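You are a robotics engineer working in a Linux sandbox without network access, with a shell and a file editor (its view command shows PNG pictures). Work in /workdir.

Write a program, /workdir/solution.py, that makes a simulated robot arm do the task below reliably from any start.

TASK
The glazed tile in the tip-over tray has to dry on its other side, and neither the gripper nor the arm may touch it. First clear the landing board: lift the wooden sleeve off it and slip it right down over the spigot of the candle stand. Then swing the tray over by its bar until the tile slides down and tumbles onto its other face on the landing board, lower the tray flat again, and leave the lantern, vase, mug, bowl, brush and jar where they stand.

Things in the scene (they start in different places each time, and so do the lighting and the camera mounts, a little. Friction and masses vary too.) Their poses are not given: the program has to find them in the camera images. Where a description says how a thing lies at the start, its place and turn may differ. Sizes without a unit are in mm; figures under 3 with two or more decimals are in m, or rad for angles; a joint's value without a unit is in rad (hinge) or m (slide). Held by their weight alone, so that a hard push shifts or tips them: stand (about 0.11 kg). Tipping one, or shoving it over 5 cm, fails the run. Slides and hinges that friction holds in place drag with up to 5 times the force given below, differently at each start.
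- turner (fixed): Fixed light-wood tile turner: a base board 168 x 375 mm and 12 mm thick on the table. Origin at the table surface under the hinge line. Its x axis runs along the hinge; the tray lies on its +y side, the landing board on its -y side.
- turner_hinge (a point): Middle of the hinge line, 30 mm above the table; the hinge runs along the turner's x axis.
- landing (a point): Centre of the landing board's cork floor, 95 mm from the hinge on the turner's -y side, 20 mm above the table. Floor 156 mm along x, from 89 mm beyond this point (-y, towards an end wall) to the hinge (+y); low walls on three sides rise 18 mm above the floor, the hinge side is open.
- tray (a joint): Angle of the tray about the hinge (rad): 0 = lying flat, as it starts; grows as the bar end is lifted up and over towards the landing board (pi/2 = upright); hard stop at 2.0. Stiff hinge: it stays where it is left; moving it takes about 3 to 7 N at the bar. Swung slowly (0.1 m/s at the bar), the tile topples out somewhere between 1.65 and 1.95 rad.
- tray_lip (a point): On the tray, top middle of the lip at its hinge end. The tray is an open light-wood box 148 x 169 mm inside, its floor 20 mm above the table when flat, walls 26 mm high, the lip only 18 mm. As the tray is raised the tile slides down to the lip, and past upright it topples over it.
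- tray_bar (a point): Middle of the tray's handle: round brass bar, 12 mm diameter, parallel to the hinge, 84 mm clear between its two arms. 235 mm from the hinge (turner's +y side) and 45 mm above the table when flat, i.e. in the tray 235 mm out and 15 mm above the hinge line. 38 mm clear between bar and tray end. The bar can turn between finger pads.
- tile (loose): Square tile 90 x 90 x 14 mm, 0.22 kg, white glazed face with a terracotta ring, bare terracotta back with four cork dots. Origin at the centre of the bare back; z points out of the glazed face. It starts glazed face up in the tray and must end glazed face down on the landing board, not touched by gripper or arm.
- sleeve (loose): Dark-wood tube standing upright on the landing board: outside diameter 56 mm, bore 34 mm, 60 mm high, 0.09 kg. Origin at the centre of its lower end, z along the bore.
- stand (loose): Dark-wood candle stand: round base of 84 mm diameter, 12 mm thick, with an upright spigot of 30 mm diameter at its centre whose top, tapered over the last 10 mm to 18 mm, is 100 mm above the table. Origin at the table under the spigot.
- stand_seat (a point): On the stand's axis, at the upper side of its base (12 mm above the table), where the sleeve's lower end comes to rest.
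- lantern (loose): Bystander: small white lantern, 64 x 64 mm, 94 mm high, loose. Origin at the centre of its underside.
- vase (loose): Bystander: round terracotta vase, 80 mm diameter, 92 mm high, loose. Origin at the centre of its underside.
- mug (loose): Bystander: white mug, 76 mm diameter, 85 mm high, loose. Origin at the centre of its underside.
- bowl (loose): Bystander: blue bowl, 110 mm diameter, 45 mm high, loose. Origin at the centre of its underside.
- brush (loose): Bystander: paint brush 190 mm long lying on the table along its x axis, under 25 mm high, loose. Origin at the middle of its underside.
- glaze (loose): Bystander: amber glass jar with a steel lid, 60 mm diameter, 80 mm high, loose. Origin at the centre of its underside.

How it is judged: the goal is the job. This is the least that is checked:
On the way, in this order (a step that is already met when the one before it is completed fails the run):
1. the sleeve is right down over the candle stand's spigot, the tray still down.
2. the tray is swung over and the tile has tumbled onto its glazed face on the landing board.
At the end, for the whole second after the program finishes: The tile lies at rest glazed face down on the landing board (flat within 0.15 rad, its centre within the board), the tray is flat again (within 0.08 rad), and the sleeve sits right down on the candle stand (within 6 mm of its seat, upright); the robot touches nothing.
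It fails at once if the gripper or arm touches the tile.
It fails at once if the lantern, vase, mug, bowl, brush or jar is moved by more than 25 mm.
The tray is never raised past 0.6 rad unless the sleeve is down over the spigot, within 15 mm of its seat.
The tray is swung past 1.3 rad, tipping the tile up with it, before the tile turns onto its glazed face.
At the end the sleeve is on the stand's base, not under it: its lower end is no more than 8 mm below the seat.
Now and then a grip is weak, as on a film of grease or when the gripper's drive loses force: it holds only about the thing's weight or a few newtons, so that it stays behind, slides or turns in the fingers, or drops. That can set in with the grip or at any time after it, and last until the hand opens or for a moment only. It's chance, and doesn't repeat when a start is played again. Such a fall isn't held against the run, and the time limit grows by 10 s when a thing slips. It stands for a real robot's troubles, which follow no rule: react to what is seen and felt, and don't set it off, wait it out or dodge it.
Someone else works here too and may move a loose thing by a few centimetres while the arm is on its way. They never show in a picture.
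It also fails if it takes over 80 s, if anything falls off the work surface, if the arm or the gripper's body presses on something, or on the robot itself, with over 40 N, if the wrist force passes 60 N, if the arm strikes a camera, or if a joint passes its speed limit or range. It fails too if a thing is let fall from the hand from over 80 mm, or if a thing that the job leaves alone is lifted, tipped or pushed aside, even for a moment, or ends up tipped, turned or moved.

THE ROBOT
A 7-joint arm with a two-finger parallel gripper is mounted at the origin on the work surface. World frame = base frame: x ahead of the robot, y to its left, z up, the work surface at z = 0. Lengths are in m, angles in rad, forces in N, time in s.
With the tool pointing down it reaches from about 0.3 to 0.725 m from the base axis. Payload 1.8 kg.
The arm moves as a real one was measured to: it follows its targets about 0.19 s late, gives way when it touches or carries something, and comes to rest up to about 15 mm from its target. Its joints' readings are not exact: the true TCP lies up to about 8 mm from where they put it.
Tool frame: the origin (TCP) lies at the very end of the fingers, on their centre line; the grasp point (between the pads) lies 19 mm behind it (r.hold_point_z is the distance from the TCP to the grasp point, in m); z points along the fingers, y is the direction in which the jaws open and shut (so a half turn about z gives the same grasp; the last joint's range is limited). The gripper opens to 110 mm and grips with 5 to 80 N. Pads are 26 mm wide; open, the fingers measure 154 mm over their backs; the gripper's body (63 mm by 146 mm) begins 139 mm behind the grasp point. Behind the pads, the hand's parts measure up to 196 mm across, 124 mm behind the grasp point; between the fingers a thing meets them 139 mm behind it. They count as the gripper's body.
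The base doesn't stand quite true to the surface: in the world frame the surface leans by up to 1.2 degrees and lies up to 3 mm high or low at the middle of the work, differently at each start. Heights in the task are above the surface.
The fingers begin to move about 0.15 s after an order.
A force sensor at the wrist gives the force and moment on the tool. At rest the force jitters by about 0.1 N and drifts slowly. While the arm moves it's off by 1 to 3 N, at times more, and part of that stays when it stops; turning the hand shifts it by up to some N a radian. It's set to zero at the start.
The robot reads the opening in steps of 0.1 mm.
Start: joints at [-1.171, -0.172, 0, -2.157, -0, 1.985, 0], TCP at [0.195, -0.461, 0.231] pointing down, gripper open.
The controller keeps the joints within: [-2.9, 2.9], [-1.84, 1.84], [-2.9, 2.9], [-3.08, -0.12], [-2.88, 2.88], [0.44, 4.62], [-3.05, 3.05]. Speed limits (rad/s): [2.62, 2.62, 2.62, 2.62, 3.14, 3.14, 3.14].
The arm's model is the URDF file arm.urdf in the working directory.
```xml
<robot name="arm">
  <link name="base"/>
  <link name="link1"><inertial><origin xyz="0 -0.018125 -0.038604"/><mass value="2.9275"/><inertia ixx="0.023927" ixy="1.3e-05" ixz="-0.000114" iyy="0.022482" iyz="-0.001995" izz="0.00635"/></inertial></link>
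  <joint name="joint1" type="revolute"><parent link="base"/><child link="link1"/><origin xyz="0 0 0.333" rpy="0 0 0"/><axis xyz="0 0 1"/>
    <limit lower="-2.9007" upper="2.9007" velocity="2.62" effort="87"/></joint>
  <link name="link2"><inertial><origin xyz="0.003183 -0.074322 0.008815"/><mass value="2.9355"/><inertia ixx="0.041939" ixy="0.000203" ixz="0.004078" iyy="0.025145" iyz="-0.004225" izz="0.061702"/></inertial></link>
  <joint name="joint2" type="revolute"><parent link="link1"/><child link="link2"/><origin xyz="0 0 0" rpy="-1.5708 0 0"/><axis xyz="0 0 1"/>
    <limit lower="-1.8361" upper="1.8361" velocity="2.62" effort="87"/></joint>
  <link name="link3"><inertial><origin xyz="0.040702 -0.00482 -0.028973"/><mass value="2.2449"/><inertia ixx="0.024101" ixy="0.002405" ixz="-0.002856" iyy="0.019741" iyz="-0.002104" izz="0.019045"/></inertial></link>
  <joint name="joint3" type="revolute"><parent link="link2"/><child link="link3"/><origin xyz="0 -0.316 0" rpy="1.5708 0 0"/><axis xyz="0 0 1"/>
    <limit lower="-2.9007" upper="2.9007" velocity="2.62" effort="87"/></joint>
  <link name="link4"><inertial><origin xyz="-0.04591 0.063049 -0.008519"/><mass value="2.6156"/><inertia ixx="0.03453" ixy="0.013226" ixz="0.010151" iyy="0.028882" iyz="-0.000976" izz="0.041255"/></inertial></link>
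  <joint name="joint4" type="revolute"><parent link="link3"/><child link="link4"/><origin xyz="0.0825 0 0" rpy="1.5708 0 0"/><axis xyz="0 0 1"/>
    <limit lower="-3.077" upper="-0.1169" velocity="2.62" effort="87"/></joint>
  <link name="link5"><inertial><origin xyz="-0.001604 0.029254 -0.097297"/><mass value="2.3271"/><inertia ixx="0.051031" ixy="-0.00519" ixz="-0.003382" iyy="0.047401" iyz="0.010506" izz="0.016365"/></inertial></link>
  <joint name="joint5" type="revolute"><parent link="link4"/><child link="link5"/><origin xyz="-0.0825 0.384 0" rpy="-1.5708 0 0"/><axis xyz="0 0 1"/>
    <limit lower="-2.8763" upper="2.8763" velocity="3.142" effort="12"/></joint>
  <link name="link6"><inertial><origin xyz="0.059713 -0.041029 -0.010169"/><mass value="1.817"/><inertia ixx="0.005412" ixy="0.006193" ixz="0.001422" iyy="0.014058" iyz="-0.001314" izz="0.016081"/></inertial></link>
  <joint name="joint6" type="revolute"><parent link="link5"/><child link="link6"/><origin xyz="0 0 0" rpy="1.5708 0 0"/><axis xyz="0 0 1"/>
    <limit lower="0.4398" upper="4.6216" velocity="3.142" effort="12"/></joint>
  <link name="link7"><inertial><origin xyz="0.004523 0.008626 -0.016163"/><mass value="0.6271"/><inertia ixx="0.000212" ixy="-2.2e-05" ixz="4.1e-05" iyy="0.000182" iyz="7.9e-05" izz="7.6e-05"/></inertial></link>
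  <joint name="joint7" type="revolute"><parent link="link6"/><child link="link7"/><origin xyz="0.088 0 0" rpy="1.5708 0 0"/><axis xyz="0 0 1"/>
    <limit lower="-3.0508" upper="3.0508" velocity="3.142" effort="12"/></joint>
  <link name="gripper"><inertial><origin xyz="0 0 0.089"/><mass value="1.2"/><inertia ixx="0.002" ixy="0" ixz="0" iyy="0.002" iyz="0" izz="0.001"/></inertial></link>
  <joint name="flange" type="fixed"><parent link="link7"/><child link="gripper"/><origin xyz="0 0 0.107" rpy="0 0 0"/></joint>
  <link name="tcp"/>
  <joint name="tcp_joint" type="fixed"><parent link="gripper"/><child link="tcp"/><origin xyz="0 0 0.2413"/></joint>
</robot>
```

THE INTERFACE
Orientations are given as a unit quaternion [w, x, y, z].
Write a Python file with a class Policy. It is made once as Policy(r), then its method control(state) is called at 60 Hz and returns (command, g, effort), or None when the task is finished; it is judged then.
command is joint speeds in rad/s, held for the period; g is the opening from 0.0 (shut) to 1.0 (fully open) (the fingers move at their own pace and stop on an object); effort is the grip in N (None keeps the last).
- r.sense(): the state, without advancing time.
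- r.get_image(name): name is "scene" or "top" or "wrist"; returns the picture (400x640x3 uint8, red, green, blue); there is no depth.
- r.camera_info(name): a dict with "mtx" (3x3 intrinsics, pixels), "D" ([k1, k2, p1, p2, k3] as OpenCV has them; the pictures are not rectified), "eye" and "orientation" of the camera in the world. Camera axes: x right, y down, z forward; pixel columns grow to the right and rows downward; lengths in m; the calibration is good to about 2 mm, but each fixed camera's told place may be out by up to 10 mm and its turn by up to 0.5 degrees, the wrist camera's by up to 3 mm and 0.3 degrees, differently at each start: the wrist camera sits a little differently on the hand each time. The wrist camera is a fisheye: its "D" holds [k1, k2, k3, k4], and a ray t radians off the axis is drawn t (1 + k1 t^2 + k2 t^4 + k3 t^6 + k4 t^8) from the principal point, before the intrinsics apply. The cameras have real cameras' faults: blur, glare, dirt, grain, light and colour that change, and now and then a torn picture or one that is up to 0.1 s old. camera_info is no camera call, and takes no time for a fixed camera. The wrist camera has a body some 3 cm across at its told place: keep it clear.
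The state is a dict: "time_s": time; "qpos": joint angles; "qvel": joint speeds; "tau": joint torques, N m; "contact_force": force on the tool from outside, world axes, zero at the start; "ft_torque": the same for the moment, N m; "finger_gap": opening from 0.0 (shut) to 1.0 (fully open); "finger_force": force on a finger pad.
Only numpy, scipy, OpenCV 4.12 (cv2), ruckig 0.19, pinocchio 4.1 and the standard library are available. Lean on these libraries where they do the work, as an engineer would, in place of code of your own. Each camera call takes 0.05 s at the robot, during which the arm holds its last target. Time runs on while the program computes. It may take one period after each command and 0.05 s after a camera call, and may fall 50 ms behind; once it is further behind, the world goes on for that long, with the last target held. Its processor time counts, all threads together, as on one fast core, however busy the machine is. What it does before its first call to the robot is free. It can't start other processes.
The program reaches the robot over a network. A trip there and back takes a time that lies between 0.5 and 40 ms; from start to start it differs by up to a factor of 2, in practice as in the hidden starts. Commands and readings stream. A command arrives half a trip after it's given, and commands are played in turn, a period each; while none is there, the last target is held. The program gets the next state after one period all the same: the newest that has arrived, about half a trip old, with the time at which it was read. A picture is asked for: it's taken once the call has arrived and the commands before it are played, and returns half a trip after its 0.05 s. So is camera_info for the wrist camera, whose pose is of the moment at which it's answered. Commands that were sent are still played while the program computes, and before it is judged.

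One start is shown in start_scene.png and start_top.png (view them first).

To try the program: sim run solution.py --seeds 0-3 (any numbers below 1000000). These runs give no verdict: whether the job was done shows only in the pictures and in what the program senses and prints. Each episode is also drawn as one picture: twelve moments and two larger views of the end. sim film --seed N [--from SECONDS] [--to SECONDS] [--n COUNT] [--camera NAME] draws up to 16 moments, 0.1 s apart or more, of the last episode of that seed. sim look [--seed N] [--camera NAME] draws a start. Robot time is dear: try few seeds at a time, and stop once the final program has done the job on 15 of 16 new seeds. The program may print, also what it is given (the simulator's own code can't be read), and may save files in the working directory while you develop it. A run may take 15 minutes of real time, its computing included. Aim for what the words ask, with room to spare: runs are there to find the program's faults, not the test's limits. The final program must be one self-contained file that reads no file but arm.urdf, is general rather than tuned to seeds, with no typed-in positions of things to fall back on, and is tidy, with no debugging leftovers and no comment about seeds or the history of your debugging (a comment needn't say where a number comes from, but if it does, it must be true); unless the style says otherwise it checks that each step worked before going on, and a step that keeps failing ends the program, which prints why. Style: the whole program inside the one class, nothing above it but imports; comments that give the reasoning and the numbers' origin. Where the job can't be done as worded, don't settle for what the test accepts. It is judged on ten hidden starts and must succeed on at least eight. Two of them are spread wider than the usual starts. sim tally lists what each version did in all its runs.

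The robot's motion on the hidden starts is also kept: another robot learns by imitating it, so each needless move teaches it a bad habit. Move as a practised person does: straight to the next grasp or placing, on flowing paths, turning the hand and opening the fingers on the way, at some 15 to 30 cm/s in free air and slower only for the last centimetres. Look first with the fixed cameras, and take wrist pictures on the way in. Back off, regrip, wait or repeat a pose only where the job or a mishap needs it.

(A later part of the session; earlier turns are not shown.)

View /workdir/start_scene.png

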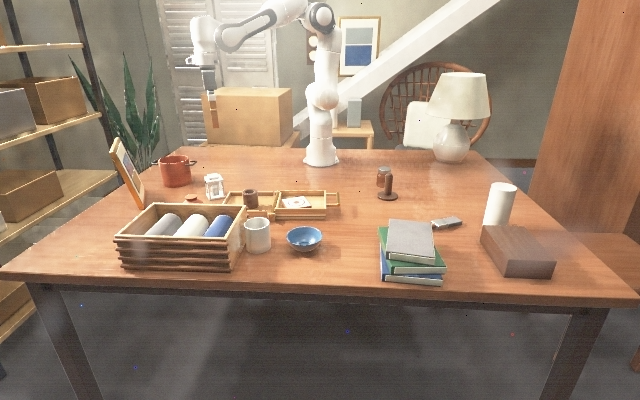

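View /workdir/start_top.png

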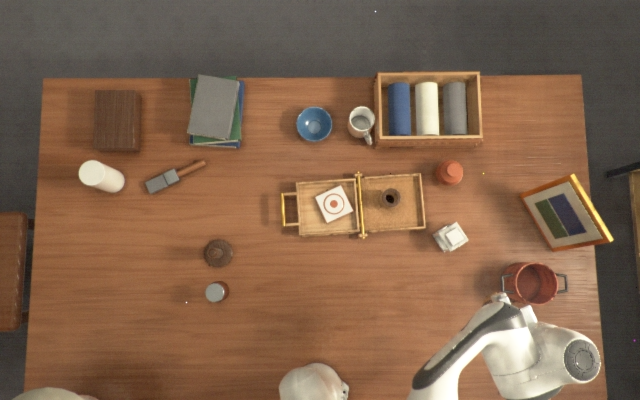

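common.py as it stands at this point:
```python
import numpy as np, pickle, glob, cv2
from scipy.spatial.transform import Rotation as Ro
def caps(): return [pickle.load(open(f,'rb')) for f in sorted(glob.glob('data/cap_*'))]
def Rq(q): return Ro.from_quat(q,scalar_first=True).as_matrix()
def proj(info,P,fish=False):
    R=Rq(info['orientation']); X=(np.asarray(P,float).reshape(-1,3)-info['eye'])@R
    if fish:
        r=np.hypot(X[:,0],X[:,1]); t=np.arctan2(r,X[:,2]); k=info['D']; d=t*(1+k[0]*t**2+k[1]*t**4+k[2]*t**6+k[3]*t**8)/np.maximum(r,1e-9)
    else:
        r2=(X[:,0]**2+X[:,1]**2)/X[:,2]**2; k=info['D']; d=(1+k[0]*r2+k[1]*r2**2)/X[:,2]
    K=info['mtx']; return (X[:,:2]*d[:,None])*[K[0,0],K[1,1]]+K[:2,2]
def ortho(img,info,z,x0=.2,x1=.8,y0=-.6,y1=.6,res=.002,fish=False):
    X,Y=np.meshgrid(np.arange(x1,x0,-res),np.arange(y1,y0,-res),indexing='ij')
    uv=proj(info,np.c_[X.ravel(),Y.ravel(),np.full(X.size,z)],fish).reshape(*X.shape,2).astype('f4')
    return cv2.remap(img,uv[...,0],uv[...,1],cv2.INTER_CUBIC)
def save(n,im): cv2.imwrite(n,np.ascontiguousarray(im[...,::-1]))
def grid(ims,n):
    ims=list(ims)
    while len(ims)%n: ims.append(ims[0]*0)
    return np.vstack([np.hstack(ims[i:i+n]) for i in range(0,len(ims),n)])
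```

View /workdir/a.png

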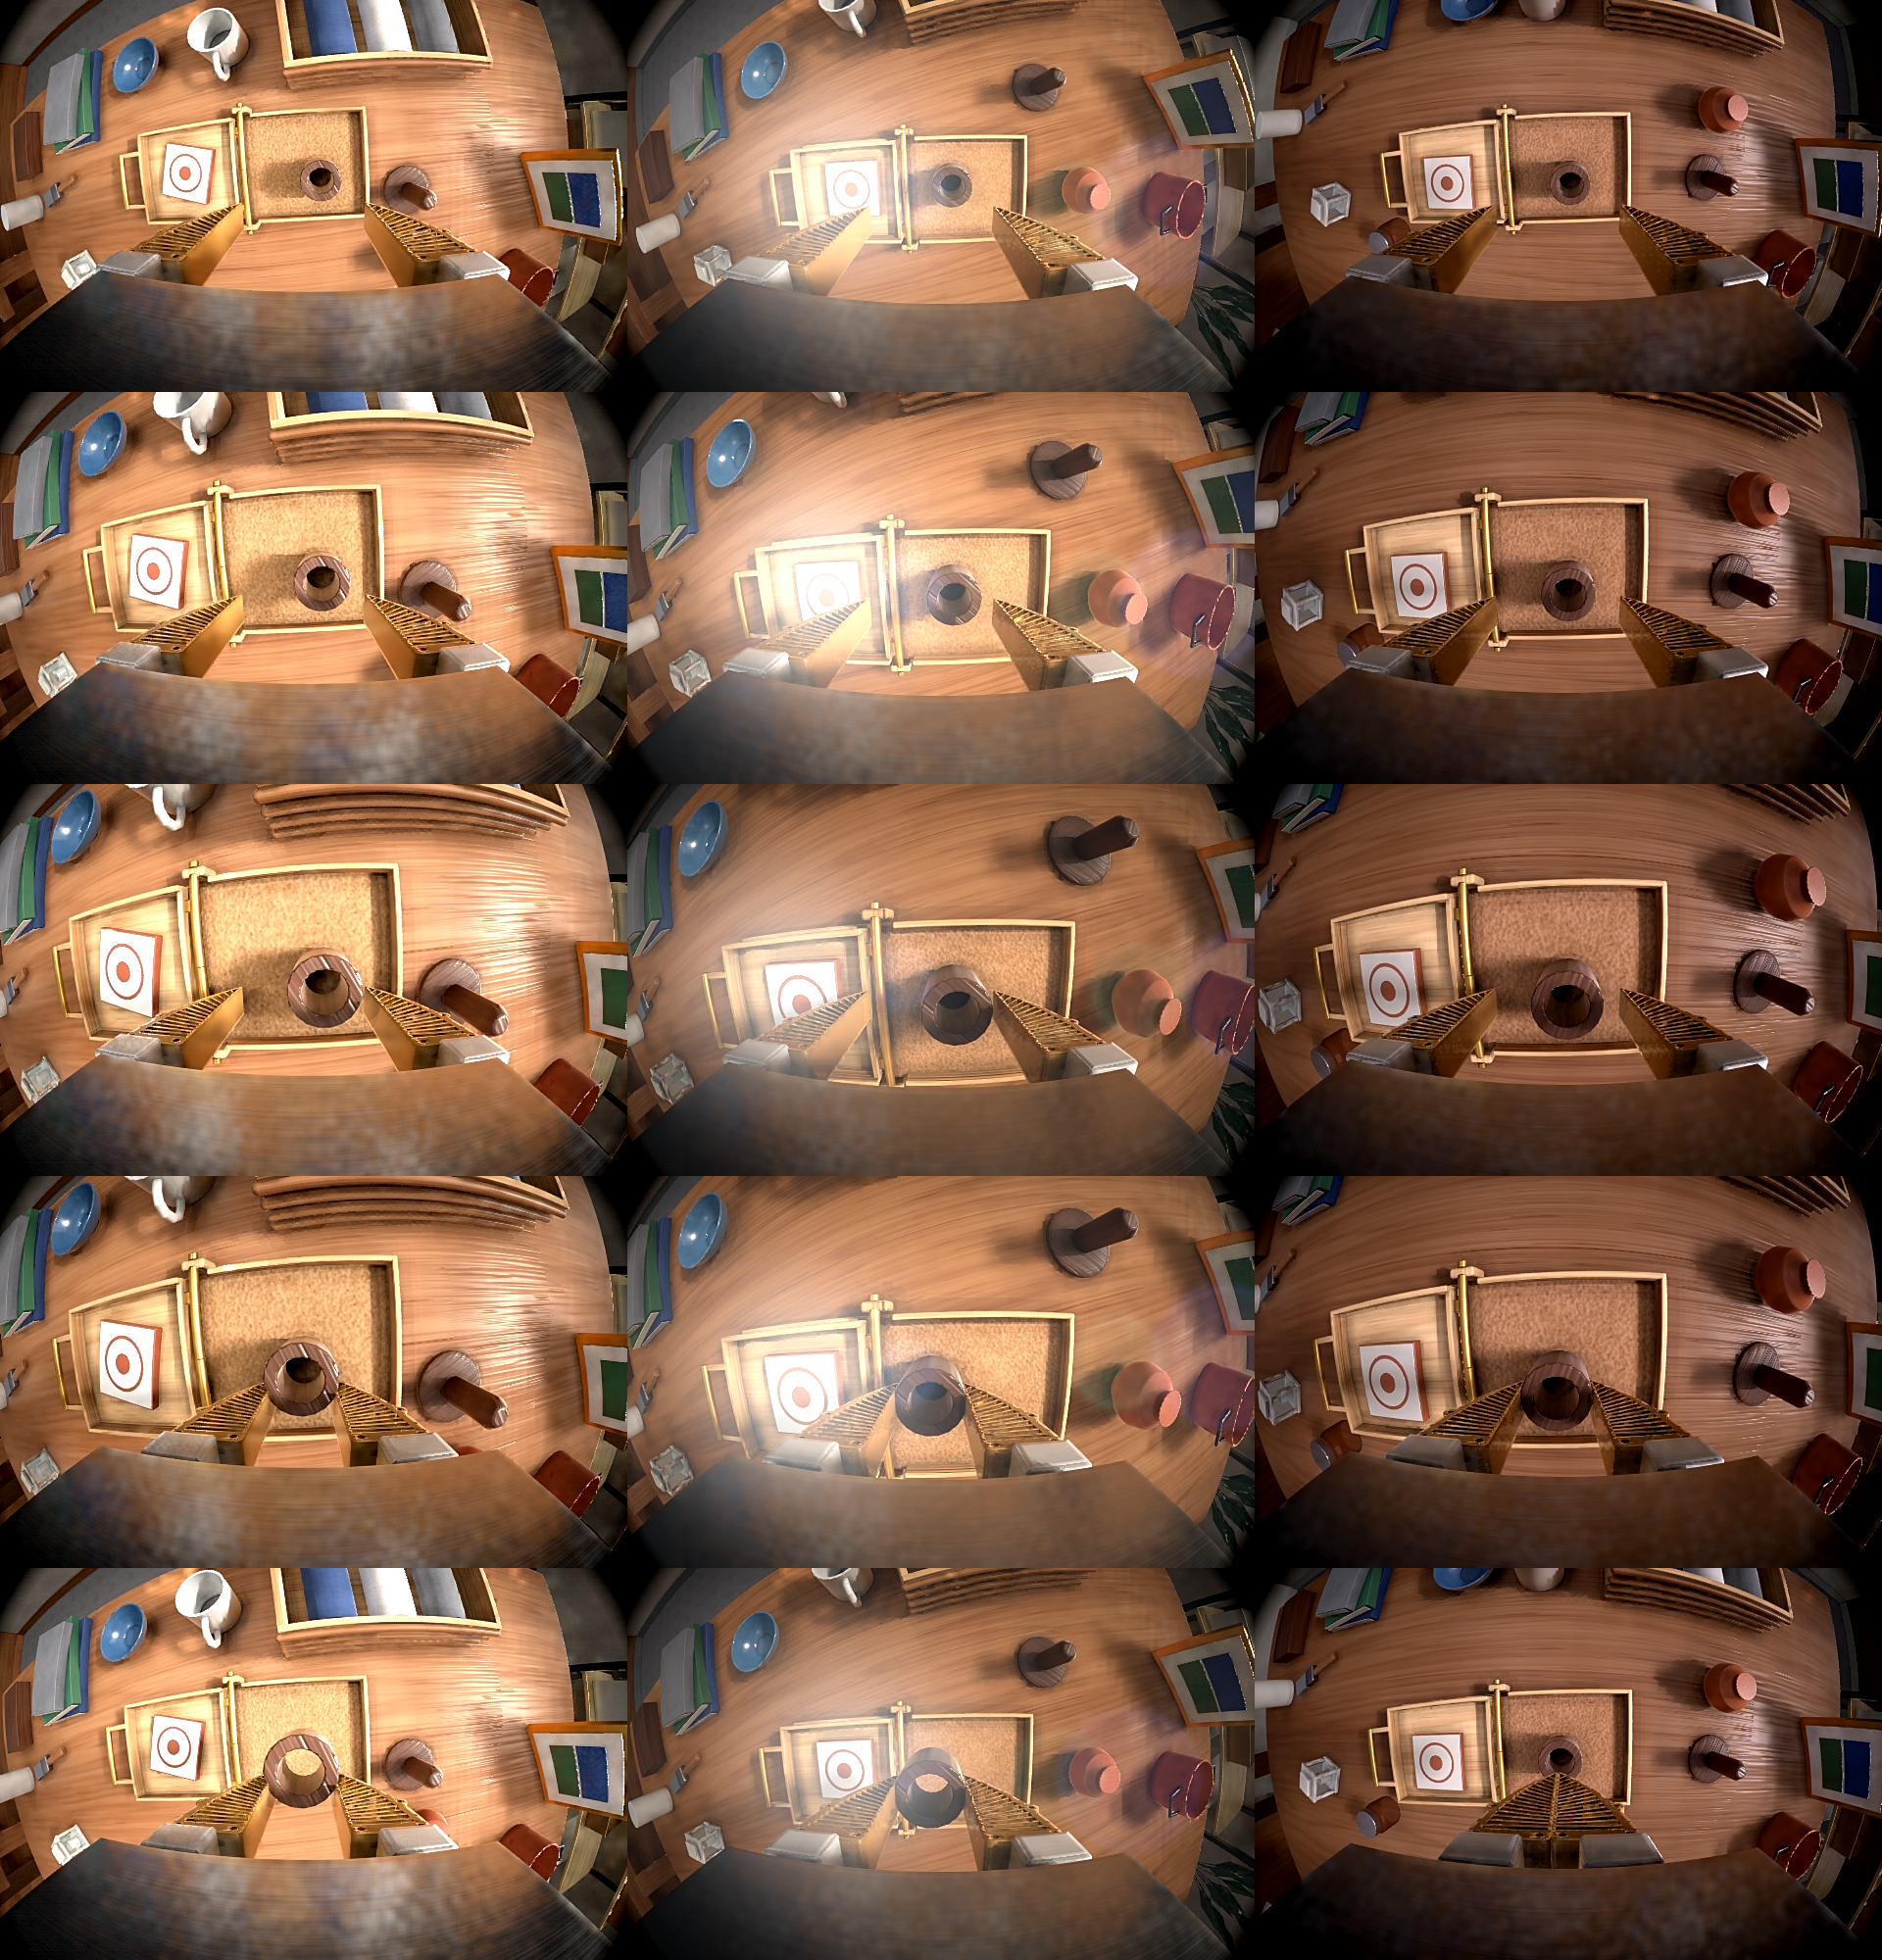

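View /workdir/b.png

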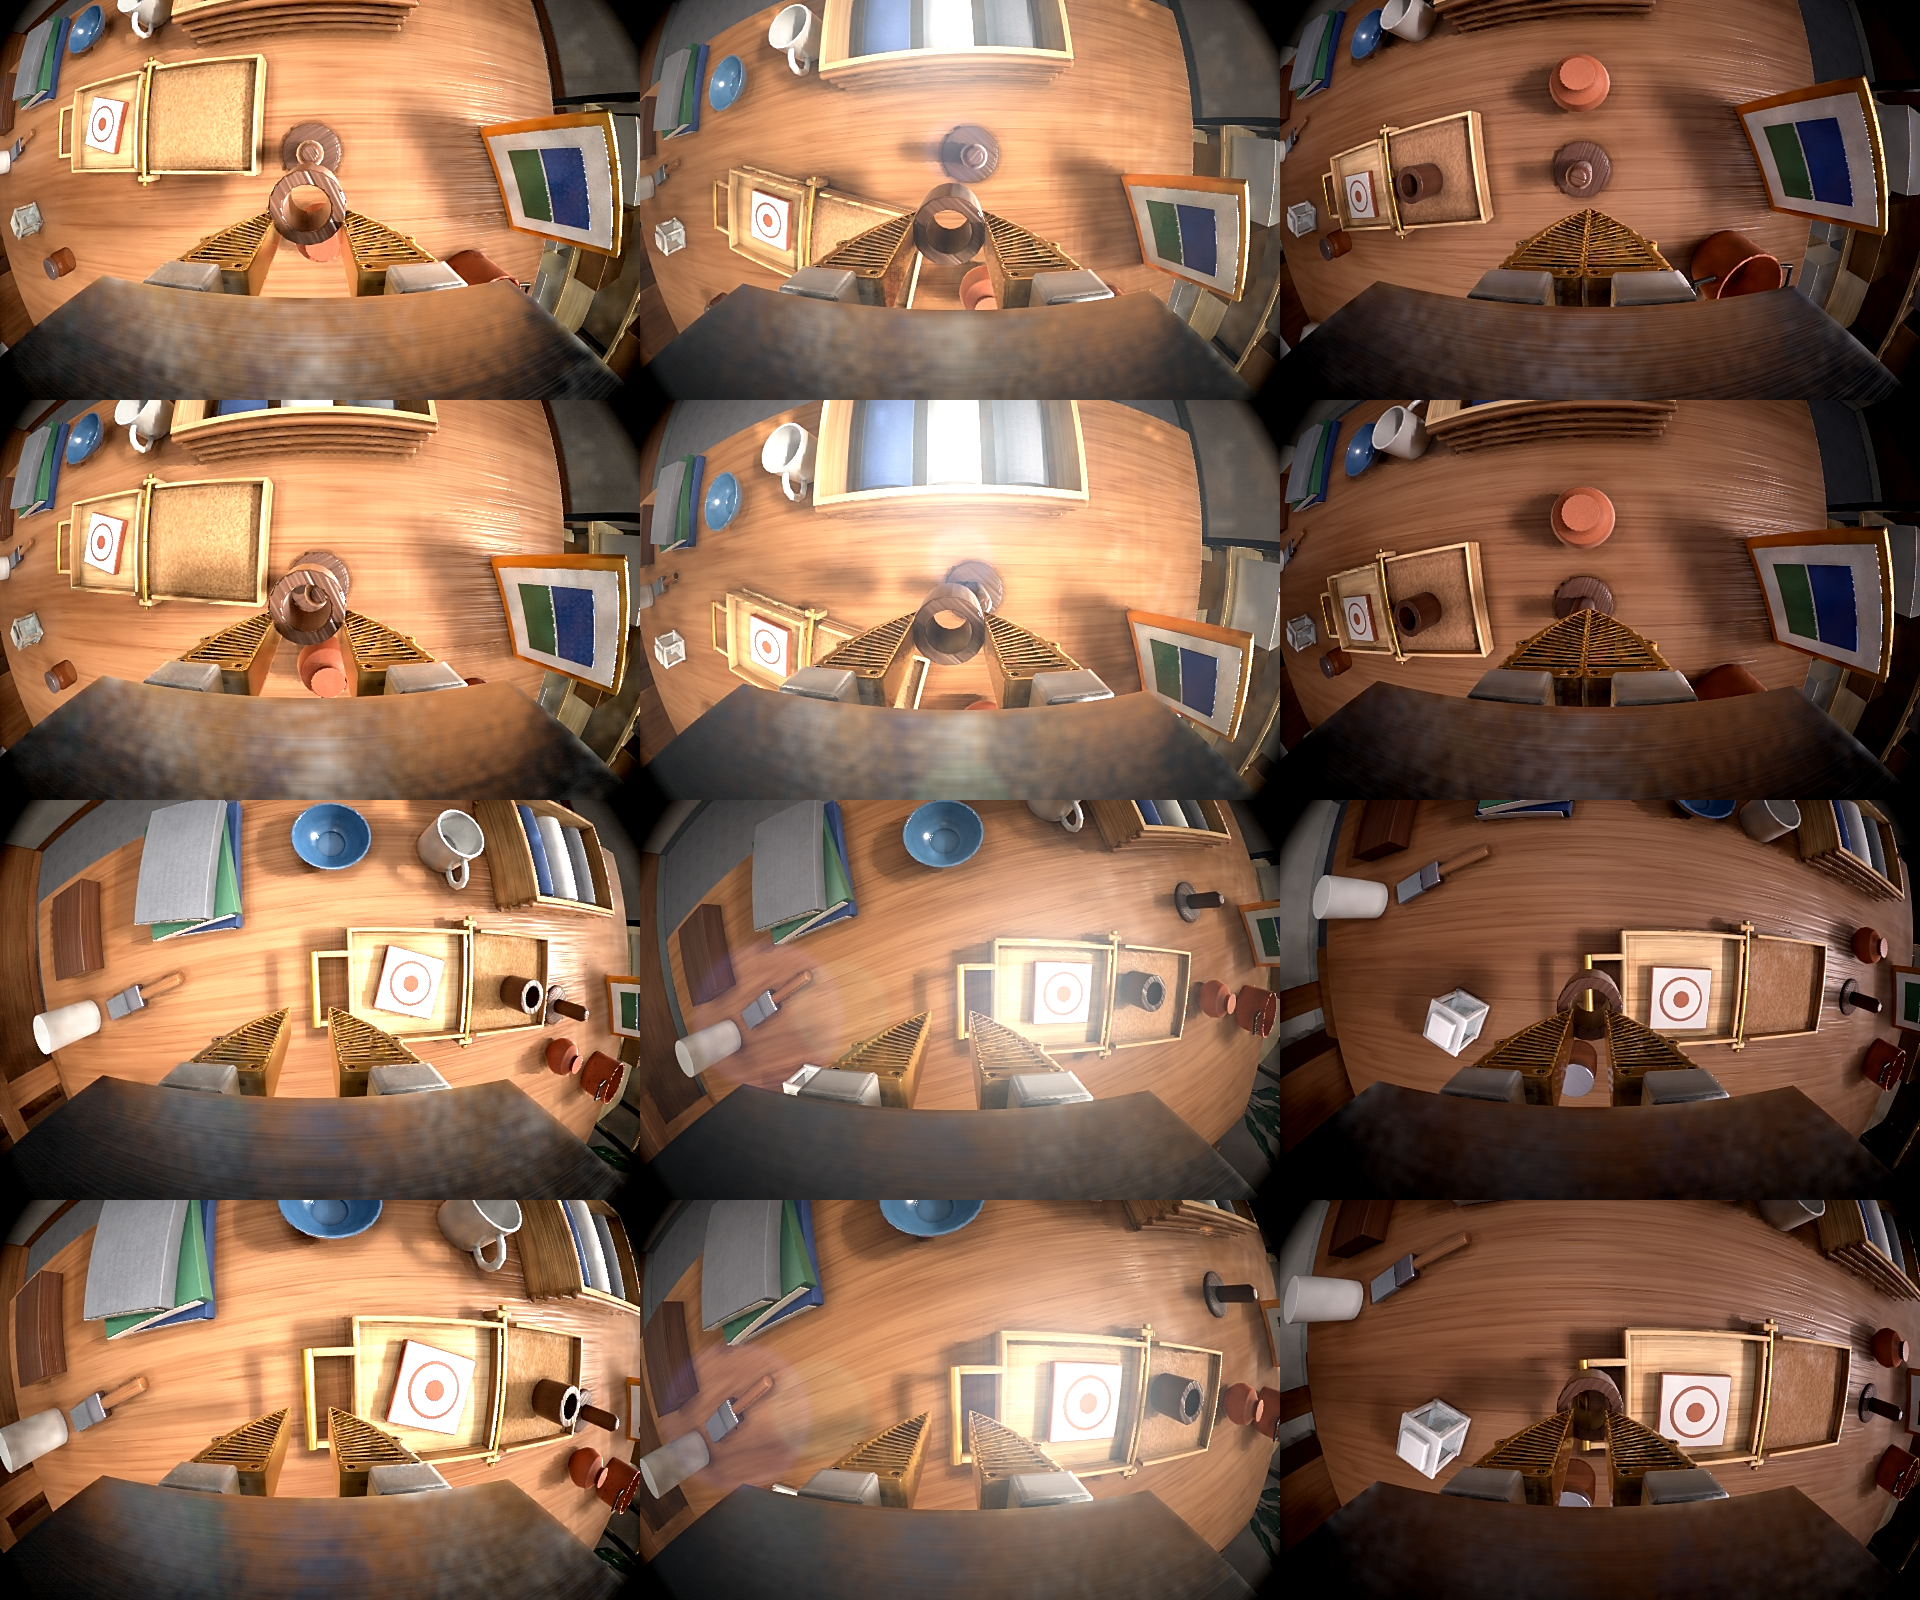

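```bash
cd /workdir; cat > p5.py <<'E'
from common import *
import pinocchio as pin
np.set_printoptions(precision=2,suppress=True,linewidth=200)
E=[pickle.load(open(f,'rb')) for f in sorted(glob.glob('data/ex_*'))]
m=pin.buildModelFromUrdf('arm.urdf');d=m.createData();f=m.getFrameId('tcp')
for e in E:
  log=e[0]
  t=np.array([l['time_s'] for l in log]);Q=np.array([l['qpos'] for l in log]);V=np.array([l['qvel'] for l in log]);QR=np.array([l['qr'] for l in log]);TAU=np.array([l['tau'] for l in log]);F=np.array([l['contact_force'] for l in log]);Mo=np.array([l['ft_torque'] for l in log])
  from scipy.ndimage import gaussian_filter1d as gf
  Acc=np.gradient(gf(V,2,axis=0),axis=0)*60
  for dl in (1,2,3,4):
   for back in (0,.2413):
    A=[];b=[]
    for i in range(20,len(t),2):
        q=Q[i];v=V[i];er=QR[i-dl]-q
        J=pin.computeFrameJacobian(m,d,q,f,pin.LOCAL_WORLD_ALIGNED).copy(); ext=J[:3].T@F[i]
        J[:3]+=np.cross(J[3:].T,[0,0,back]).T
        Kl=J[:3].T@J[:3];Ka=J[3:].T@J[3:]
        M=pin.crba(m,d,q);M=np.triu(M)+np.triu(M,1).T
        w=(np.abs(v)>.02)*1.
        A.append(w[:,None]*np.c_[np.diag(er),Ka@er,-np.diag(v),-Kl@v,-Ka@v,-np.diag(np.sign(v)),-M@Acc[i],np.eye(7)]); b.append(-w*(Kl@er))
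    A=np.vstack(A);b=np.concatenate(b);x=np.linalg.lstsq(A,b,rcond=None)[0]
    s=1/x[24]
    print(dl,back,'%.3f'%(np.std(A@x-b)/np.std(b)),'Kx %.0f'%s,'K',x[:8]*s,'D',x[8:17]*s,'f',x[17:24]*s)
log=E[2][0]
for l in log[::6]:
    if np.linalg.norm(l['contact_force'])>5: print('%.2f'%l['time_s'],l['ref'][:3]*1e3,(l['tcp']-l['ref'][:3])*1e3,l['contact_force'])
E
python p5.py
```

```text
1 0 0.112 Kx 235 K [  1.65  26.14  12.33 -14.94 -14.21  12.56   1.66   4.58] D [ 1.69  3.64  2.56 -2.12 -4.64  1.58  0.46 34.23  1.29] f [-0.04  1.05  0.33  0.1   0.45  0.7  -0.03]
1 0.2413 0.097 Kx 255 K [-4.29 12.71 32.3   3.94 -6.75  9.44  2.24 12.27] D [ 0.73  1.74  4.53  0.64 -1.97  1.18  0.5  37.74  2.52] f [0.16 1.1  0.46 0.46 0.13 0.39 0.14]
2 0 0.106 Kx 254 K [ 11.34  30.62  15.53 -13.93 -14.45  15.02   2.41   4.84] D [ 3.09  4.76  2.88 -1.47 -5.55  1.76  0.56 33.5   1.27] f [ 0.09  1.05  0.36  0.14  0.47  0.77 -0.01]
2 0.2413 0.087 Kx 278 K [ 2.26 15.52 40.34  8.17 -7.64 10.99  3.37 14.13] D [ 1.94  2.88  5.19  1.64 -2.11  1.19  0.64 36.89  2.62] f [0.26 1.11 0.54 0.54 0.14 0.45 0.2 ]
3 0 0.102 Kx 280 K [ 21.01  35.17  15.79 -13.45 -15.1   18.69   3.34   4.6 ] D [ 4.08  5.78  2.87 -0.93 -6.42  2.04  0.67 33.31  1.16] f [0.22 1.05 0.35 0.17 0.48 0.87 0.  ]
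3 0.2413 0.078 Kx 309 K [ 6.78 17.7  46.44 12.63 -8.64 13.24  4.83 15.97] D [ 2.6   3.85  5.46  2.56 -2.23  1.26  0.8  36.79  2.64] f [0.33 1.12 0.58 0.63 0.15 0.53 0.26]
4 0 0.102 Kx 316 K [ 29.7   39.66  11.74 -13.87 -16.33  24.37   4.36   3.7 ] D [ 4.5   6.65  2.51 -0.55 -7.26  2.47  0.75 33.78  0.97] f [0.32 1.05 0.29 0.21 0.48 1.01 0.  ]
4 0.2413 0.073 Kx 353 K [ 7.4  18.72 48.93 16.94 -9.78 16.55  6.47 17.69] D [ 2.51  4.58  5.21  3.33 -2.35  1.4   0.93 37.7   2.57] f [0.35 1.12 0.56 0.72 0.15 0.62 0.32]
1 0 0.123 Kx 238 K [ -4.43  21.42  25.08  -9.8  -27.86  20.51   1.01   5.32] D [  0.74   3.89   4.32  -1.46 -10.87   3.43  -0.02  36.86   1.62] f [-0.    0.76  0.3   0.02  0.56  0.62  0.07]
1 0.2413 0.101 Kx 256 K [-5.98 10.08 28.04  3.6   6.61  9.86 -0.19 12.3 ] D [ 0.38  2.72  5.04  0.95 -0.81  1.28 -0.02 38.23  2.3 ] f [0.13 0.81 0.31 0.45 0.41 0.35 0.17]
2 0 0.118 Kx 263 K [ -1.28  24.14  27.93  -9.45 -30.72  25.22   1.94   5.6 ] D [  1.2    4.4    4.16  -1.12 -11.39   3.87   0.11  37.54   1.63] f [0.05 0.76 0.33 0.03 0.52 0.75 0.09]
2 0.2413 0.091 Kx 281 K [-1.42 12.25 33.99  6.1   9.68 11.28  0.52 14.19] D [ 1.19  3.44  5.23  1.56 -0.71  1.28  0.11 38.01  2.41] f [0.2  0.83 0.37 0.49 0.49 0.41 0.2 ]
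3 0 0.115 Kx 295 K [  0.01  27.06  29.18  -9.22 -34.34  31.79   3.45   5.56] D [  1.27   4.88   3.78  -0.78 -12.08   4.43   0.31  38.72   1.57] f [0.06 0.76 0.33 0.04 0.47 0.93 0.11]
3 0.2413 0.084 Kx 313 K [ 1.07 14.33 38.72  9.08 13.9  13.16  1.7  16.25] D [ 1.54  4.13  5.15  2.23 -0.59  1.3   0.31 38.3   2.46] f [0.25 0.84 0.42 0.55 0.59 0.48 0.25]
4 0 0.116 Kx 337 K [ -1.37  30.14  28.07  -9.28 -38.99  40.85   5.8    5.11] D [  0.92   5.31   3.16  -0.48 -12.98   5.12   0.56  40.42   1.47] f [0.05 0.75 0.29 0.05 0.41 1.17 0.14]
4 0.2413 0.080 Kx 357 K [ 0.09 16.08 41.01 12.44 19.58 15.62  3.41 18.54] D [ 1.32  4.75  4.69  2.89 -0.48  1.32  0.55 39.3   2.46] f [0.24 0.86 0.42 0.62 0.71 0.57 0.3 ]
1 0 0.193 Kx 540 K [-112.48  -30.9   -56.83  -64.89   30.25   33.25   -9.04  -16.16] D [-19.86  -9.    -9.21 -17.48  -2.5    6.19  -1.79 110.27  -3.68] f [-1.91 -0.23 -0.54 -0.14  0.51  1.15 -0.24]
1 0.2413 0.171 Kx 637 K [-173.15  -64.89 -121.03  -49.51   20.59   25.12   -7.3    -0.3 ] D [-34.72 -16.71 -22.13 -13.15  -1.16   4.89  -1.26 134.21  -0.79] f [-2.25 -0.06 -1.58 -0.03  0.26  0.51 -0.01]
2 0 0.194 Kx 599 K [-111.63  -36.23  -61.93  -69.23   39.44   39.73  -12.96  -16.75] D [-18.47  -9.37  -9.76 -17.62  -3.57   6.76  -2.27 114.05  -3.59] f [-1.87 -0.37 -0.61 -0.14  0.61  1.34 -0.31]
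2 0.2413 0.170 Kx 708 K [-185.74  -74.45 -133.94  -52.57   22.77   29.61   -9.38    2.52] D [-34.7  -17.41 -23.38 -13.18  -2.14   5.19  -1.45 139.04  -0.35] f [-2.39 -0.2  -1.77 -0.04  0.33  0.66 -0.01]
3 0 0.197 Kx 672 K [-110.26  -43.38  -69.27  -73.91   49.62   48.31  -17.51  -16.81] D [-17.11  -9.87 -10.47 -17.71  -4.95   7.41  -2.71 118.26  -3.4 ] f [-1.83 -0.55 -0.7  -0.14  0.74  1.61 -0.38]
3 0.2413 0.170 Kx 796 K [-200.66  -86.93 -151.16  -55.96   24.94   35.43  -11.37    6.42] D [-34.76 -18.31 -24.9  -13.21  -3.33   5.51  -1.54 144.62   0.18] f [-2.56 -0.37 -2.02 -0.05  0.42  0.87  0.01]
4 0 0.202 Kx 763 K [-110.    -52.87  -79.59  -78.84   61.07   59.51  -22.16  -16.13] D [-16.   -10.51 -11.34 -17.71  -6.7    8.1   -3.01 122.91  -3.09] f [-1.81 -0.76 -0.84 -0.13  0.89  1.98 -0.45]
4 0.2413 0.172 Kx 905 K [-219.39 -103.12 -173.99  -59.69   27.28   42.72  -12.98   11.61] D [-35.01 -19.45 -26.67 -13.23  -4.74   5.81  -1.51 150.96   0.77] f [-2.78 -0.57 -2.35 -0.06  0.53  1.13  0.05]
15.92 [ 456.8  -137.82   46.21] [ 0.13  1.56 22.36] [-8.16  6.21 26.87]
16.02 [ 456.8  -137.82   46.  ] [ 1.4   2.26 23.92] [-5.01  2.08 14.89]
16.12 [ 456.8  -137.82   46.  ] [ 1.34  2.16 23.89] [-5.09  2.51 15.13]
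16.22 [ 456.8  -137.82   46.  ] [ 1.33  2.15 23.89] [-4.96  2.64 15.35]
16.32 [ 456.8  -137.82   46.  ] [ 1.35  2.17 23.9 ] [-4.99  2.55 15.31]
16.42 [ 456.8  -137.82   46.  ] [ 1.34  2.17 23.9 ] [-5.07  2.54 15.35]
16.52 [ 456.8  -137.82   46.  ] [ 1.34  2.16 23.9 ] [-5.01  2.51 15.2 ]
16.62 [ 456.8  -137.82   46.  ] [ 1.34  2.16 23.9 ] [-5.01  2.49 15.24]
16.72 [ 456.8  -137.82   46.  ] [ 1.34  2.16 23.9 ] [-4.94  2.47 15.2 ]
16.82 [ 456.8  -137.82   46.  ] [ 1.34  2.17 23.9 ] [-5.08  2.42 15.27]
16.92 [ 456.8  -137.82   46.  ] [ 1.34  2.16 23.9 ] [-5.08  2.5  15.25]
17.02 [ 456.8  -137.82   46.  ] [ 1.36  2.22 23.9 ] [-5.27  2.3  16.04]
17.22 [ 456.8  -137.82   46.  ] [ 2.69  1.04 22.75] [-5.17  1.78 17.05]
17.32 [ 456.8  -137.82   46.  ] [ 2.66  0.98 22.74] [-4.84  2.4  16.68]
17.42 [ 456.8  -137.82   46.  ] [ 2.66  0.98 22.74] [-4.9   2.39 16.85]
17.52 [ 456.8  -137.82   46.  ] [ 2.67  0.97 22.75] [-4.91  2.44 16.74]
17.62 [ 456.8  -137.82   46.  ] [ 2.66  0.97 22.74] [-4.95  2.37 16.8 ]
17.72 [ 456.8  -137.82   46.67] [ 2.66  0.98 22.07] [-5.09  2.43 16.8 ]
17.82 [ 456.8  -137.82   51.32] [ 2.67  0.98 17.42] [-4.97  2.44 16.83]
17.92 [ 456.8  -137.82   62.7 ] [2.73 0.96 6.17] [-4.79  2.42 14.32]
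18.02 [ 456.8  -137.82   80.95] [  2.91   0.86 -11.71] [-3.47  1.3   7.63]
22.17 [457.65 182.56  80.34] [-0.49  0.19 19.48] [-10.33  -4.88  34.21]
22.27 [457.65 182.56  80.  ] [ 3.44  0.71 21.38] [-2.94 -0.85 11.62]
22.37 [457.65 182.56  80.  ] [ 3.66  0.8  21.36] [-2.7  -1.12 11.26]
22.47 [457.65 182.56  80.  ] [ 3.67  0.84 21.37] [-2.78 -1.2  11.4 ]
22.57 [457.65 182.56  80.  ] [ 3.67  0.85 21.37] [-2.75 -1.18 11.35]
22.67 [457.65 182.56  80.  ] [ 3.67  0.85 21.37] [-2.69 -1.17 11.39]
22.77 [457.65 182.56  80.  ] [ 3.66  0.85 21.37] [-2.68 -1.21 11.26]
22.87 [457.65 182.56  80.  ] [ 3.67  0.85 21.37] [-2.75 -1.18 11.17]
22.97 [457.65 182.56  80.  ] [ 3.67  0.85 21.38] [-2.67 -1.26 11.26]
```

```bash
cd /workdir; cat > armsim.py <<'E'
from common import *
import pinocchio as pin
m=pin.buildModelFromUrdf('arm.urdf');d=m.createData();fl=m.getFrameId('gripper');ft=m.getFrameId('tcp')
class Arm:
    def __init__(s,q,f=(.5,1.1,.5,.8,.4,.6,.25),kx=400,arm=.1,delay=2,ks=1,ds=1,bias=np.zeros(7),creep=.004):
        s.q=q.copy();s.v=np.zeros(7);s.f=np.array(f);s.kx=kx;s.arm=arm;s.buf=[q.copy()]*delay;s.ks=ks;s.ds=ds;s.bias=bias;s.creep=creep
    def step(s,qt):
        s.buf.append(qt.copy());qt=s.buf.pop(0)
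        J=pin.computeFrameJacobian(m,d,s.q,fl,pin.LOCAL_WORLD_ALIGNED)
        K=s.ks*(np.diag([40,30,50,25,35,25,10.])+J.T@np.diag([s.kx]*3+[15]*3)@J)
        D=s.ds*(np.diag([4,6,5,5,3,2,1.])+J.T@np.diag([37]*3+[2]*3)@J)
        M=pin.crba(m,d,s.q);M=np.triu(M)+np.triu(M,1).T+s.arm*np.eye(7);h=1/240
        for _ in range(4):
            v=s.v
            for _ in range(3):
                c=s.f/np.maximum(np.abs(v),s.creep)
                v=np.linalg.solve(M+h*(D+np.diag(c)),M@s.v+h*(K@(qt-s.q)+s.bias))
            s.v=v;s.q=s.q+h*v
def fk(q): pin.framesForwardKinematics(m,d,q); return d.oMf[ft].copy()
if __name__=='__main__':
  from scipy.optimize import least_squares
  np.set_printoptions(precision=3,suppress=True,linewidth=200)
  for fn in sorted(glob.glob('data/ex_*')):
    log=pickle.load(open(fn,'rb'))[0][:880]
    t=np.array([l['time_s'] for l in log]);Q=np.array([l['qpos'] for l in log]);QR=np.array([l['qr'] for l in log])
    T=np.arange(t[1],t[-1],1/60); U=QR[np.searchsorted(t,T+.004)-1]; Y=np.array([np.interp(T,t,Q[:,j]) for j in range(7)]).T
    for dl in (1,3):
      def res(x):
        a=Arm(Q[0],np.abs(x[:7]),x[7]*400,abs(x[8]),dl,x[9],x[10],np.r_[0,x[11],0,x[12],0,x[13],0],abs(x[14])*.01);o=[]
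        for u in U: o.append(a.q); a.step(u)
        return (np.array(o)-Y).ravel()
      r=least_squares(res,[.5,1.1,.5,.8,.4,.6,.25,1,.1,1,1,.1,.1,.1,.4],diff_step=1e-2,max_nfev=8)
      print(dl,r.x,np.std(r.fun)*1e3)
E
OMP_NUM_THREADS=1 python armsim.py
```

```text
1 [0.84  0.746 0.277 0.518 0.634 0.586 0.28  0.918 0.132 0.734 1.099 0.714 0.005 0.093 0.027] 2.261965249134399
3 [0.989 1.037 0.389 0.689 0.814 0.692 0.336 0.951 0.096 0.92  1.161 0.912 0.009 0.101 0.024] 1.6796917546100816
1 [ 0.766  0.706  0.322  0.515  0.688  0.607  0.287  0.94   0.143  0.698  1.021  0.656 -0.007  0.089 -0.08 ] 2.8409674403599876
3 [ 0.87   0.995  0.433  0.673  0.791  0.707  0.322  0.992  0.099  0.868  1.095  0.886 -0.013  0.113  0.033] 2.003549806307645
1 [0.89  0.697 0.293 0.561 0.7   0.589 0.263 0.934 0.157 0.739 1.104 0.509 0.19  0.129 0.004] 2.6215317974497325
3 [ 0.891  0.945  0.412  0.686  0.782  0.65   0.295  0.994  0.088  0.855  1.093  0.633  0.235  0.149 -0.01 ] 1.999129454189541
```

```bash
cd /workdir; cat > tune.py <<'E'
from armsim import *
from ruckig import Ruckig, InputParameter, OutputParameter, Result
import itertools
np.set_printoptions(precision=1,suppress=True,linewidth=200)
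q0=np.array([-1.171,-0.172,0,-2.157,0,1.985,0]);FR=np.array([1,1.05,.43,.72,.84,.72,.34])
def trial(seed,fc,ki,kp,lag,kv,v0,show=False):
    rng=np.random.default_rng(seed)
    a=Arm(q0,FR*rng.uniform(.8,1.2,7),400,.1,int(rng.integers(3,6)),rng.uniform(.9,1.05),1.1,np.array([0,.8,0,.1,0,.1,0]),.0005)
    otg=Ruckig(4,1/60);i=InputParameter(4);o=OutputParameter(4);T=fk(q0)
    i.current_position=[*T.translation,-1.171];i.max_acceleration=[.6,.6,.6,3];i.max_jerk=[3,3,3,15]
    A=np.array([rng.uniform(.42,.6),rng.uniform(-.2,0)]);B=np.array([rng.uniform(.38,.6),rng.choice([-1,1])*rng.uniform(.3,.48)]);y=rng.uniform(-.3,.3);y2=rng.uniform(-.7,.7)
    B2=B+rng.normal(0,.002,2)
    plan=[([*A,.12,y],.25,.03,0),([*A,.045,y],.12,0,.6),([*A,.15,y],.25,.04,0),([*B,.15,y2],.25,0,.25),([*B2,.145,y2],.05,0,.1),([*B2,.04,y2],.06,0,.3)]
    q=q0.copy();H=[q0.copy()]*30;I=np.zeros(7);out=[];meas=[q0.copy()]*2;fs=np.zeros(7)
    for k,(tg,v,blend,wait) in enumerate(plan):
        i.target_position=tg;i.max_velocity=[v,v,v,1.2];n=0;er=[]
        while True:
            done=otg.update(i,o)==Result.Finished;o.pass_to_input(i);p=np.array(o.new_position)
            R=Ro.from_euler('z',p[3]).as_matrix()@np.diag([1,-1,-1.]);T=fk(q);J=pin.computeFrameJacobian(m,d,q,ft,pin.LOCAL_WORLD_ALIGNED)
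            Ji=np.linalg.pinv(J);dq=Ji@np.r_[p[:3]-T.translation,pin.log3(R@T.rotation.T)];q=q+dq;H.append(q)
            qm=meas[-2]+rng.normal(0,1e-5,7)
            e=Ji@J@(np.mean(H[-lag-4:-lag+3],0)-qm)
            Jf=pin.computeFrameJacobian(m,d,q,fl,pin.LOCAL_WORLD_ALIGNED);K=np.diag([40,30,50,25,35,25,10.])+Jf.T@np.diag([400]*3+[15]*3)@Jf
            I+=ki*e/60
            fs+=.4*(fc*FR*np.tanh((dq*60+kv*e)/v0)-fs)
            a.step(q+I+kp*e+np.linalg.solve(K,fs));meas.append(a.q.copy())
            Ta=fk(a.q);er.append(np.r_[(Ta.translation-tg[:3])*1e3,pin.log3(Ta.rotation@R.T)*1e3])
            if blend and np.linalg.norm(p[:3]-tg[:3])<blend: break
            if done:
                n+=1
                if n>wait*60: break
        er=np.array(er)
        if show: print(k,er[::8,:3].T)
        if k==1: out+=[np.linalg.norm(er[-25,:3])]
        if k==3: out+=[np.linalg.norm(er[-1,:2])]
        if k==5:
            l=np.linalg.norm(er[:,:2],axis=1); out+=[l[(er[:,2]<88)&(er[:,2]>70)].max(),l[er[:,2]<70].max(),np.linalg.norm(er[er[:,2]<88,3:5],axis=1).max()]
    return out
def ev(c):
    r=np.array([trial(s,*c) for s in range(8)]); return c,r.mean(0),r.max(0)
if __name__=='__main__':
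    from multiprocessing import Pool
    cs=[(0,0,0,11,0,.02),(0,2.5,0,11,0,.02)]+list(itertools.product((.7,.9),(1.,2.5),(0,.5),(11,),(0,3,8),(.02,)))+[(.8,2,.5,l,3,v) for l in (9,11,13) for v in (.01,.03)]
    for r in Pool(4).imap(ev,cs): print(*r)
E
OMP_NUM_THREADS=1 python tune.py
```

```text
(0, 0, 0, 11, 0, 0.02) [ 4.3  3.9  3.6  4.2 22.3] [ 5.3  5.2  5.   5.2 25.6]
(0, 2.5, 0, 11, 0, 0.02) [ 7.6 10.1  7.4  5.8 13.6] [10.6 20.8 12.6 10.9 26.5]
(0.7, 1.0, 0, 11, 0, 0.02) [ 7.2  7.1  2.5  2.4 12.3] [10.9 12.9  4.6  4.1 17.4]
(0.7, 1.0, 0, 11, 3, 0.02) [6.4 6.2 1.9 1.6 7.8] [ 9.  10.8  2.9  2.3  8.9]
(0.7, 1.0, 0, 11, 8, 0.02) [5.6 5.7 2.  1.4 6.5] [ 8.7 10.5  2.8  1.8  8.1]
(0.7, 1.0, 0.5, 11, 0, 0.02) [5.7 5.4 1.7 1.6 7.8] [ 8.3 10.   2.9  2.2  9.3]
(0.7, 1.0, 0.5, 11, 3, 0.02) [5.3 4.7 1.6 1.3 6.5] [7.4 8.8 2.1 1.8 7.7]
(0.7, 1.0, 0.5, 11, 8, 0.02) [4.8 4.3 1.4 1.2 5.3] [6.7 8.3 1.7 1.6 6.8]
(0.7, 2.5, 0, 11, 0, 0.02) [ 5.6  9.6  6.1  4.3 11.9] [ 8.8 21.3 12.2  9.3 25.5]
(0.7, 2.5, 0, 11, 3, 0.02) [5.3 7.9 4.1 2.3 9.1] [ 7.8 17.9  8.4  4.7 19.5]
(0.7, 2.5, 0, 11, 8, 0.02) [4.4 7.6 3.6 1.6 9.1] [ 6.9 17.3  7.5  2.7 19.6]
(0.7, 2.5, 0.5, 11, 0, 0.02) [5.2 7.1 3.6 2.4 8.1] [ 7.  15.2  7.2  4.2 16.5]
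(0.7, 2.5, 0.5, 11, 3, 0.02) [4.6 6.1 2.  1.5 6.9] [ 6.2 13.   4.6  2.1 12.2]
(0.7, 2.5, 0.5, 11, 8, 0.02) [4.6 5.7 1.7 1.3 6.5] [ 9.5 12.7  4.   1.7 12. ]
(0.9, 1.0, 0, 11, 0, 0.02) [7.  6.8 2.3 2.  8.3] [10.4 11.7  4.4  3.6 11.7]
(0.9, 1.0, 0, 11, 3, 0.02) [5.9 5.8 2.  1.6 6.3] [ 8.6 10.2  2.8  2.3  7.6]
(0.9, 1.0, 0, 11, 8, 0.02) [5.  5.3 1.8 1.5 5.6] [7.9 9.8 3.1 2.2 6.9]
(0.9, 1.0, 0.5, 11, 0, 0.02) [5.5 5.2 1.6 1.4 6.8] [ 8.1 10.   2.6  2.   8.2]
(0.9, 1.0, 0.5, 11, 3, 0.02) [4.9 4.4 1.7 1.4 6. ] [7.  7.6 2.5 1.7 7.1]
(0.9, 1.0, 0.5, 11, 8, 0.02) [4.4 3.8 1.6 1.3 5.3] [6.2 7.2 2.7 1.5 6.8]
(0.9, 2.5, 0, 11, 0, 0.02) [ 5.2  9.4  5.6  3.9 11.2] [ 8.3 21.6 11.2  8.1 24.4]
(0.9, 2.5, 0, 11, 3, 0.02) [4.8 7.4 2.5 1.6 7.4] [ 7.2 17.3  6.5  3.  16.2]
(0.9, 2.5, 0, 11, 8, 0.02) [4.6 6.9 2.1 1.3 7.4] [ 7.6 16.6  5.   1.7 15.8]
(0.9, 2.5, 0.5, 11, 0, 0.02) [4.9 7.  3.3 2.1 8. ] [ 6.8 15.5  6.9  3.8 16.7]
(0.9, 2.5, 0.5, 11, 3, 0.02) [4.2 5.4 1.5 1.3 6.3] [ 5.8 12.   3.3  1.5  9.6]
(0.9, 2.5, 0.5, 11, 8, 0.02) [4.2 5.1 1.4 1.3 5.5] [ 9.6 11.7  2.1  1.6  8.4]
(0.8, 2, 0.5, 9, 3, 0.01) [7.1 7.7 1.6 1.5 5.5] [ 9.3 13.6  2.4  1.9  9.2]
(0.8, 2, 0.5, 9, 3, 0.03) [7.3 8.2 1.9 1.6 6.8] [ 9.1 13.8  3.6  2.2 10.5]
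(0.8, 2, 0.5, 11, 3, 0.01) [4.6 5.2 1.4 1.3 5.6] [ 6.5 11.1  3.   1.5  9.3]
(0.8, 2, 0.5, 11, 3, 0.03) [4.7 5.6 1.9 1.5 7.1] [ 6.5 11.5  4.   1.9 10.3]
(0.8, 2, 0.5, 13, 3, 0.01) [2.1 3.9 1.6 1.2 5.4] [3.7 7.6 3.4 1.4 6.7]
(0.8, 2, 0.5, 13, 3, 0.03) [2.3 4.4 1.9 1.4 6.8] [3.5 8.3 4.7 1.8 8.1]
```

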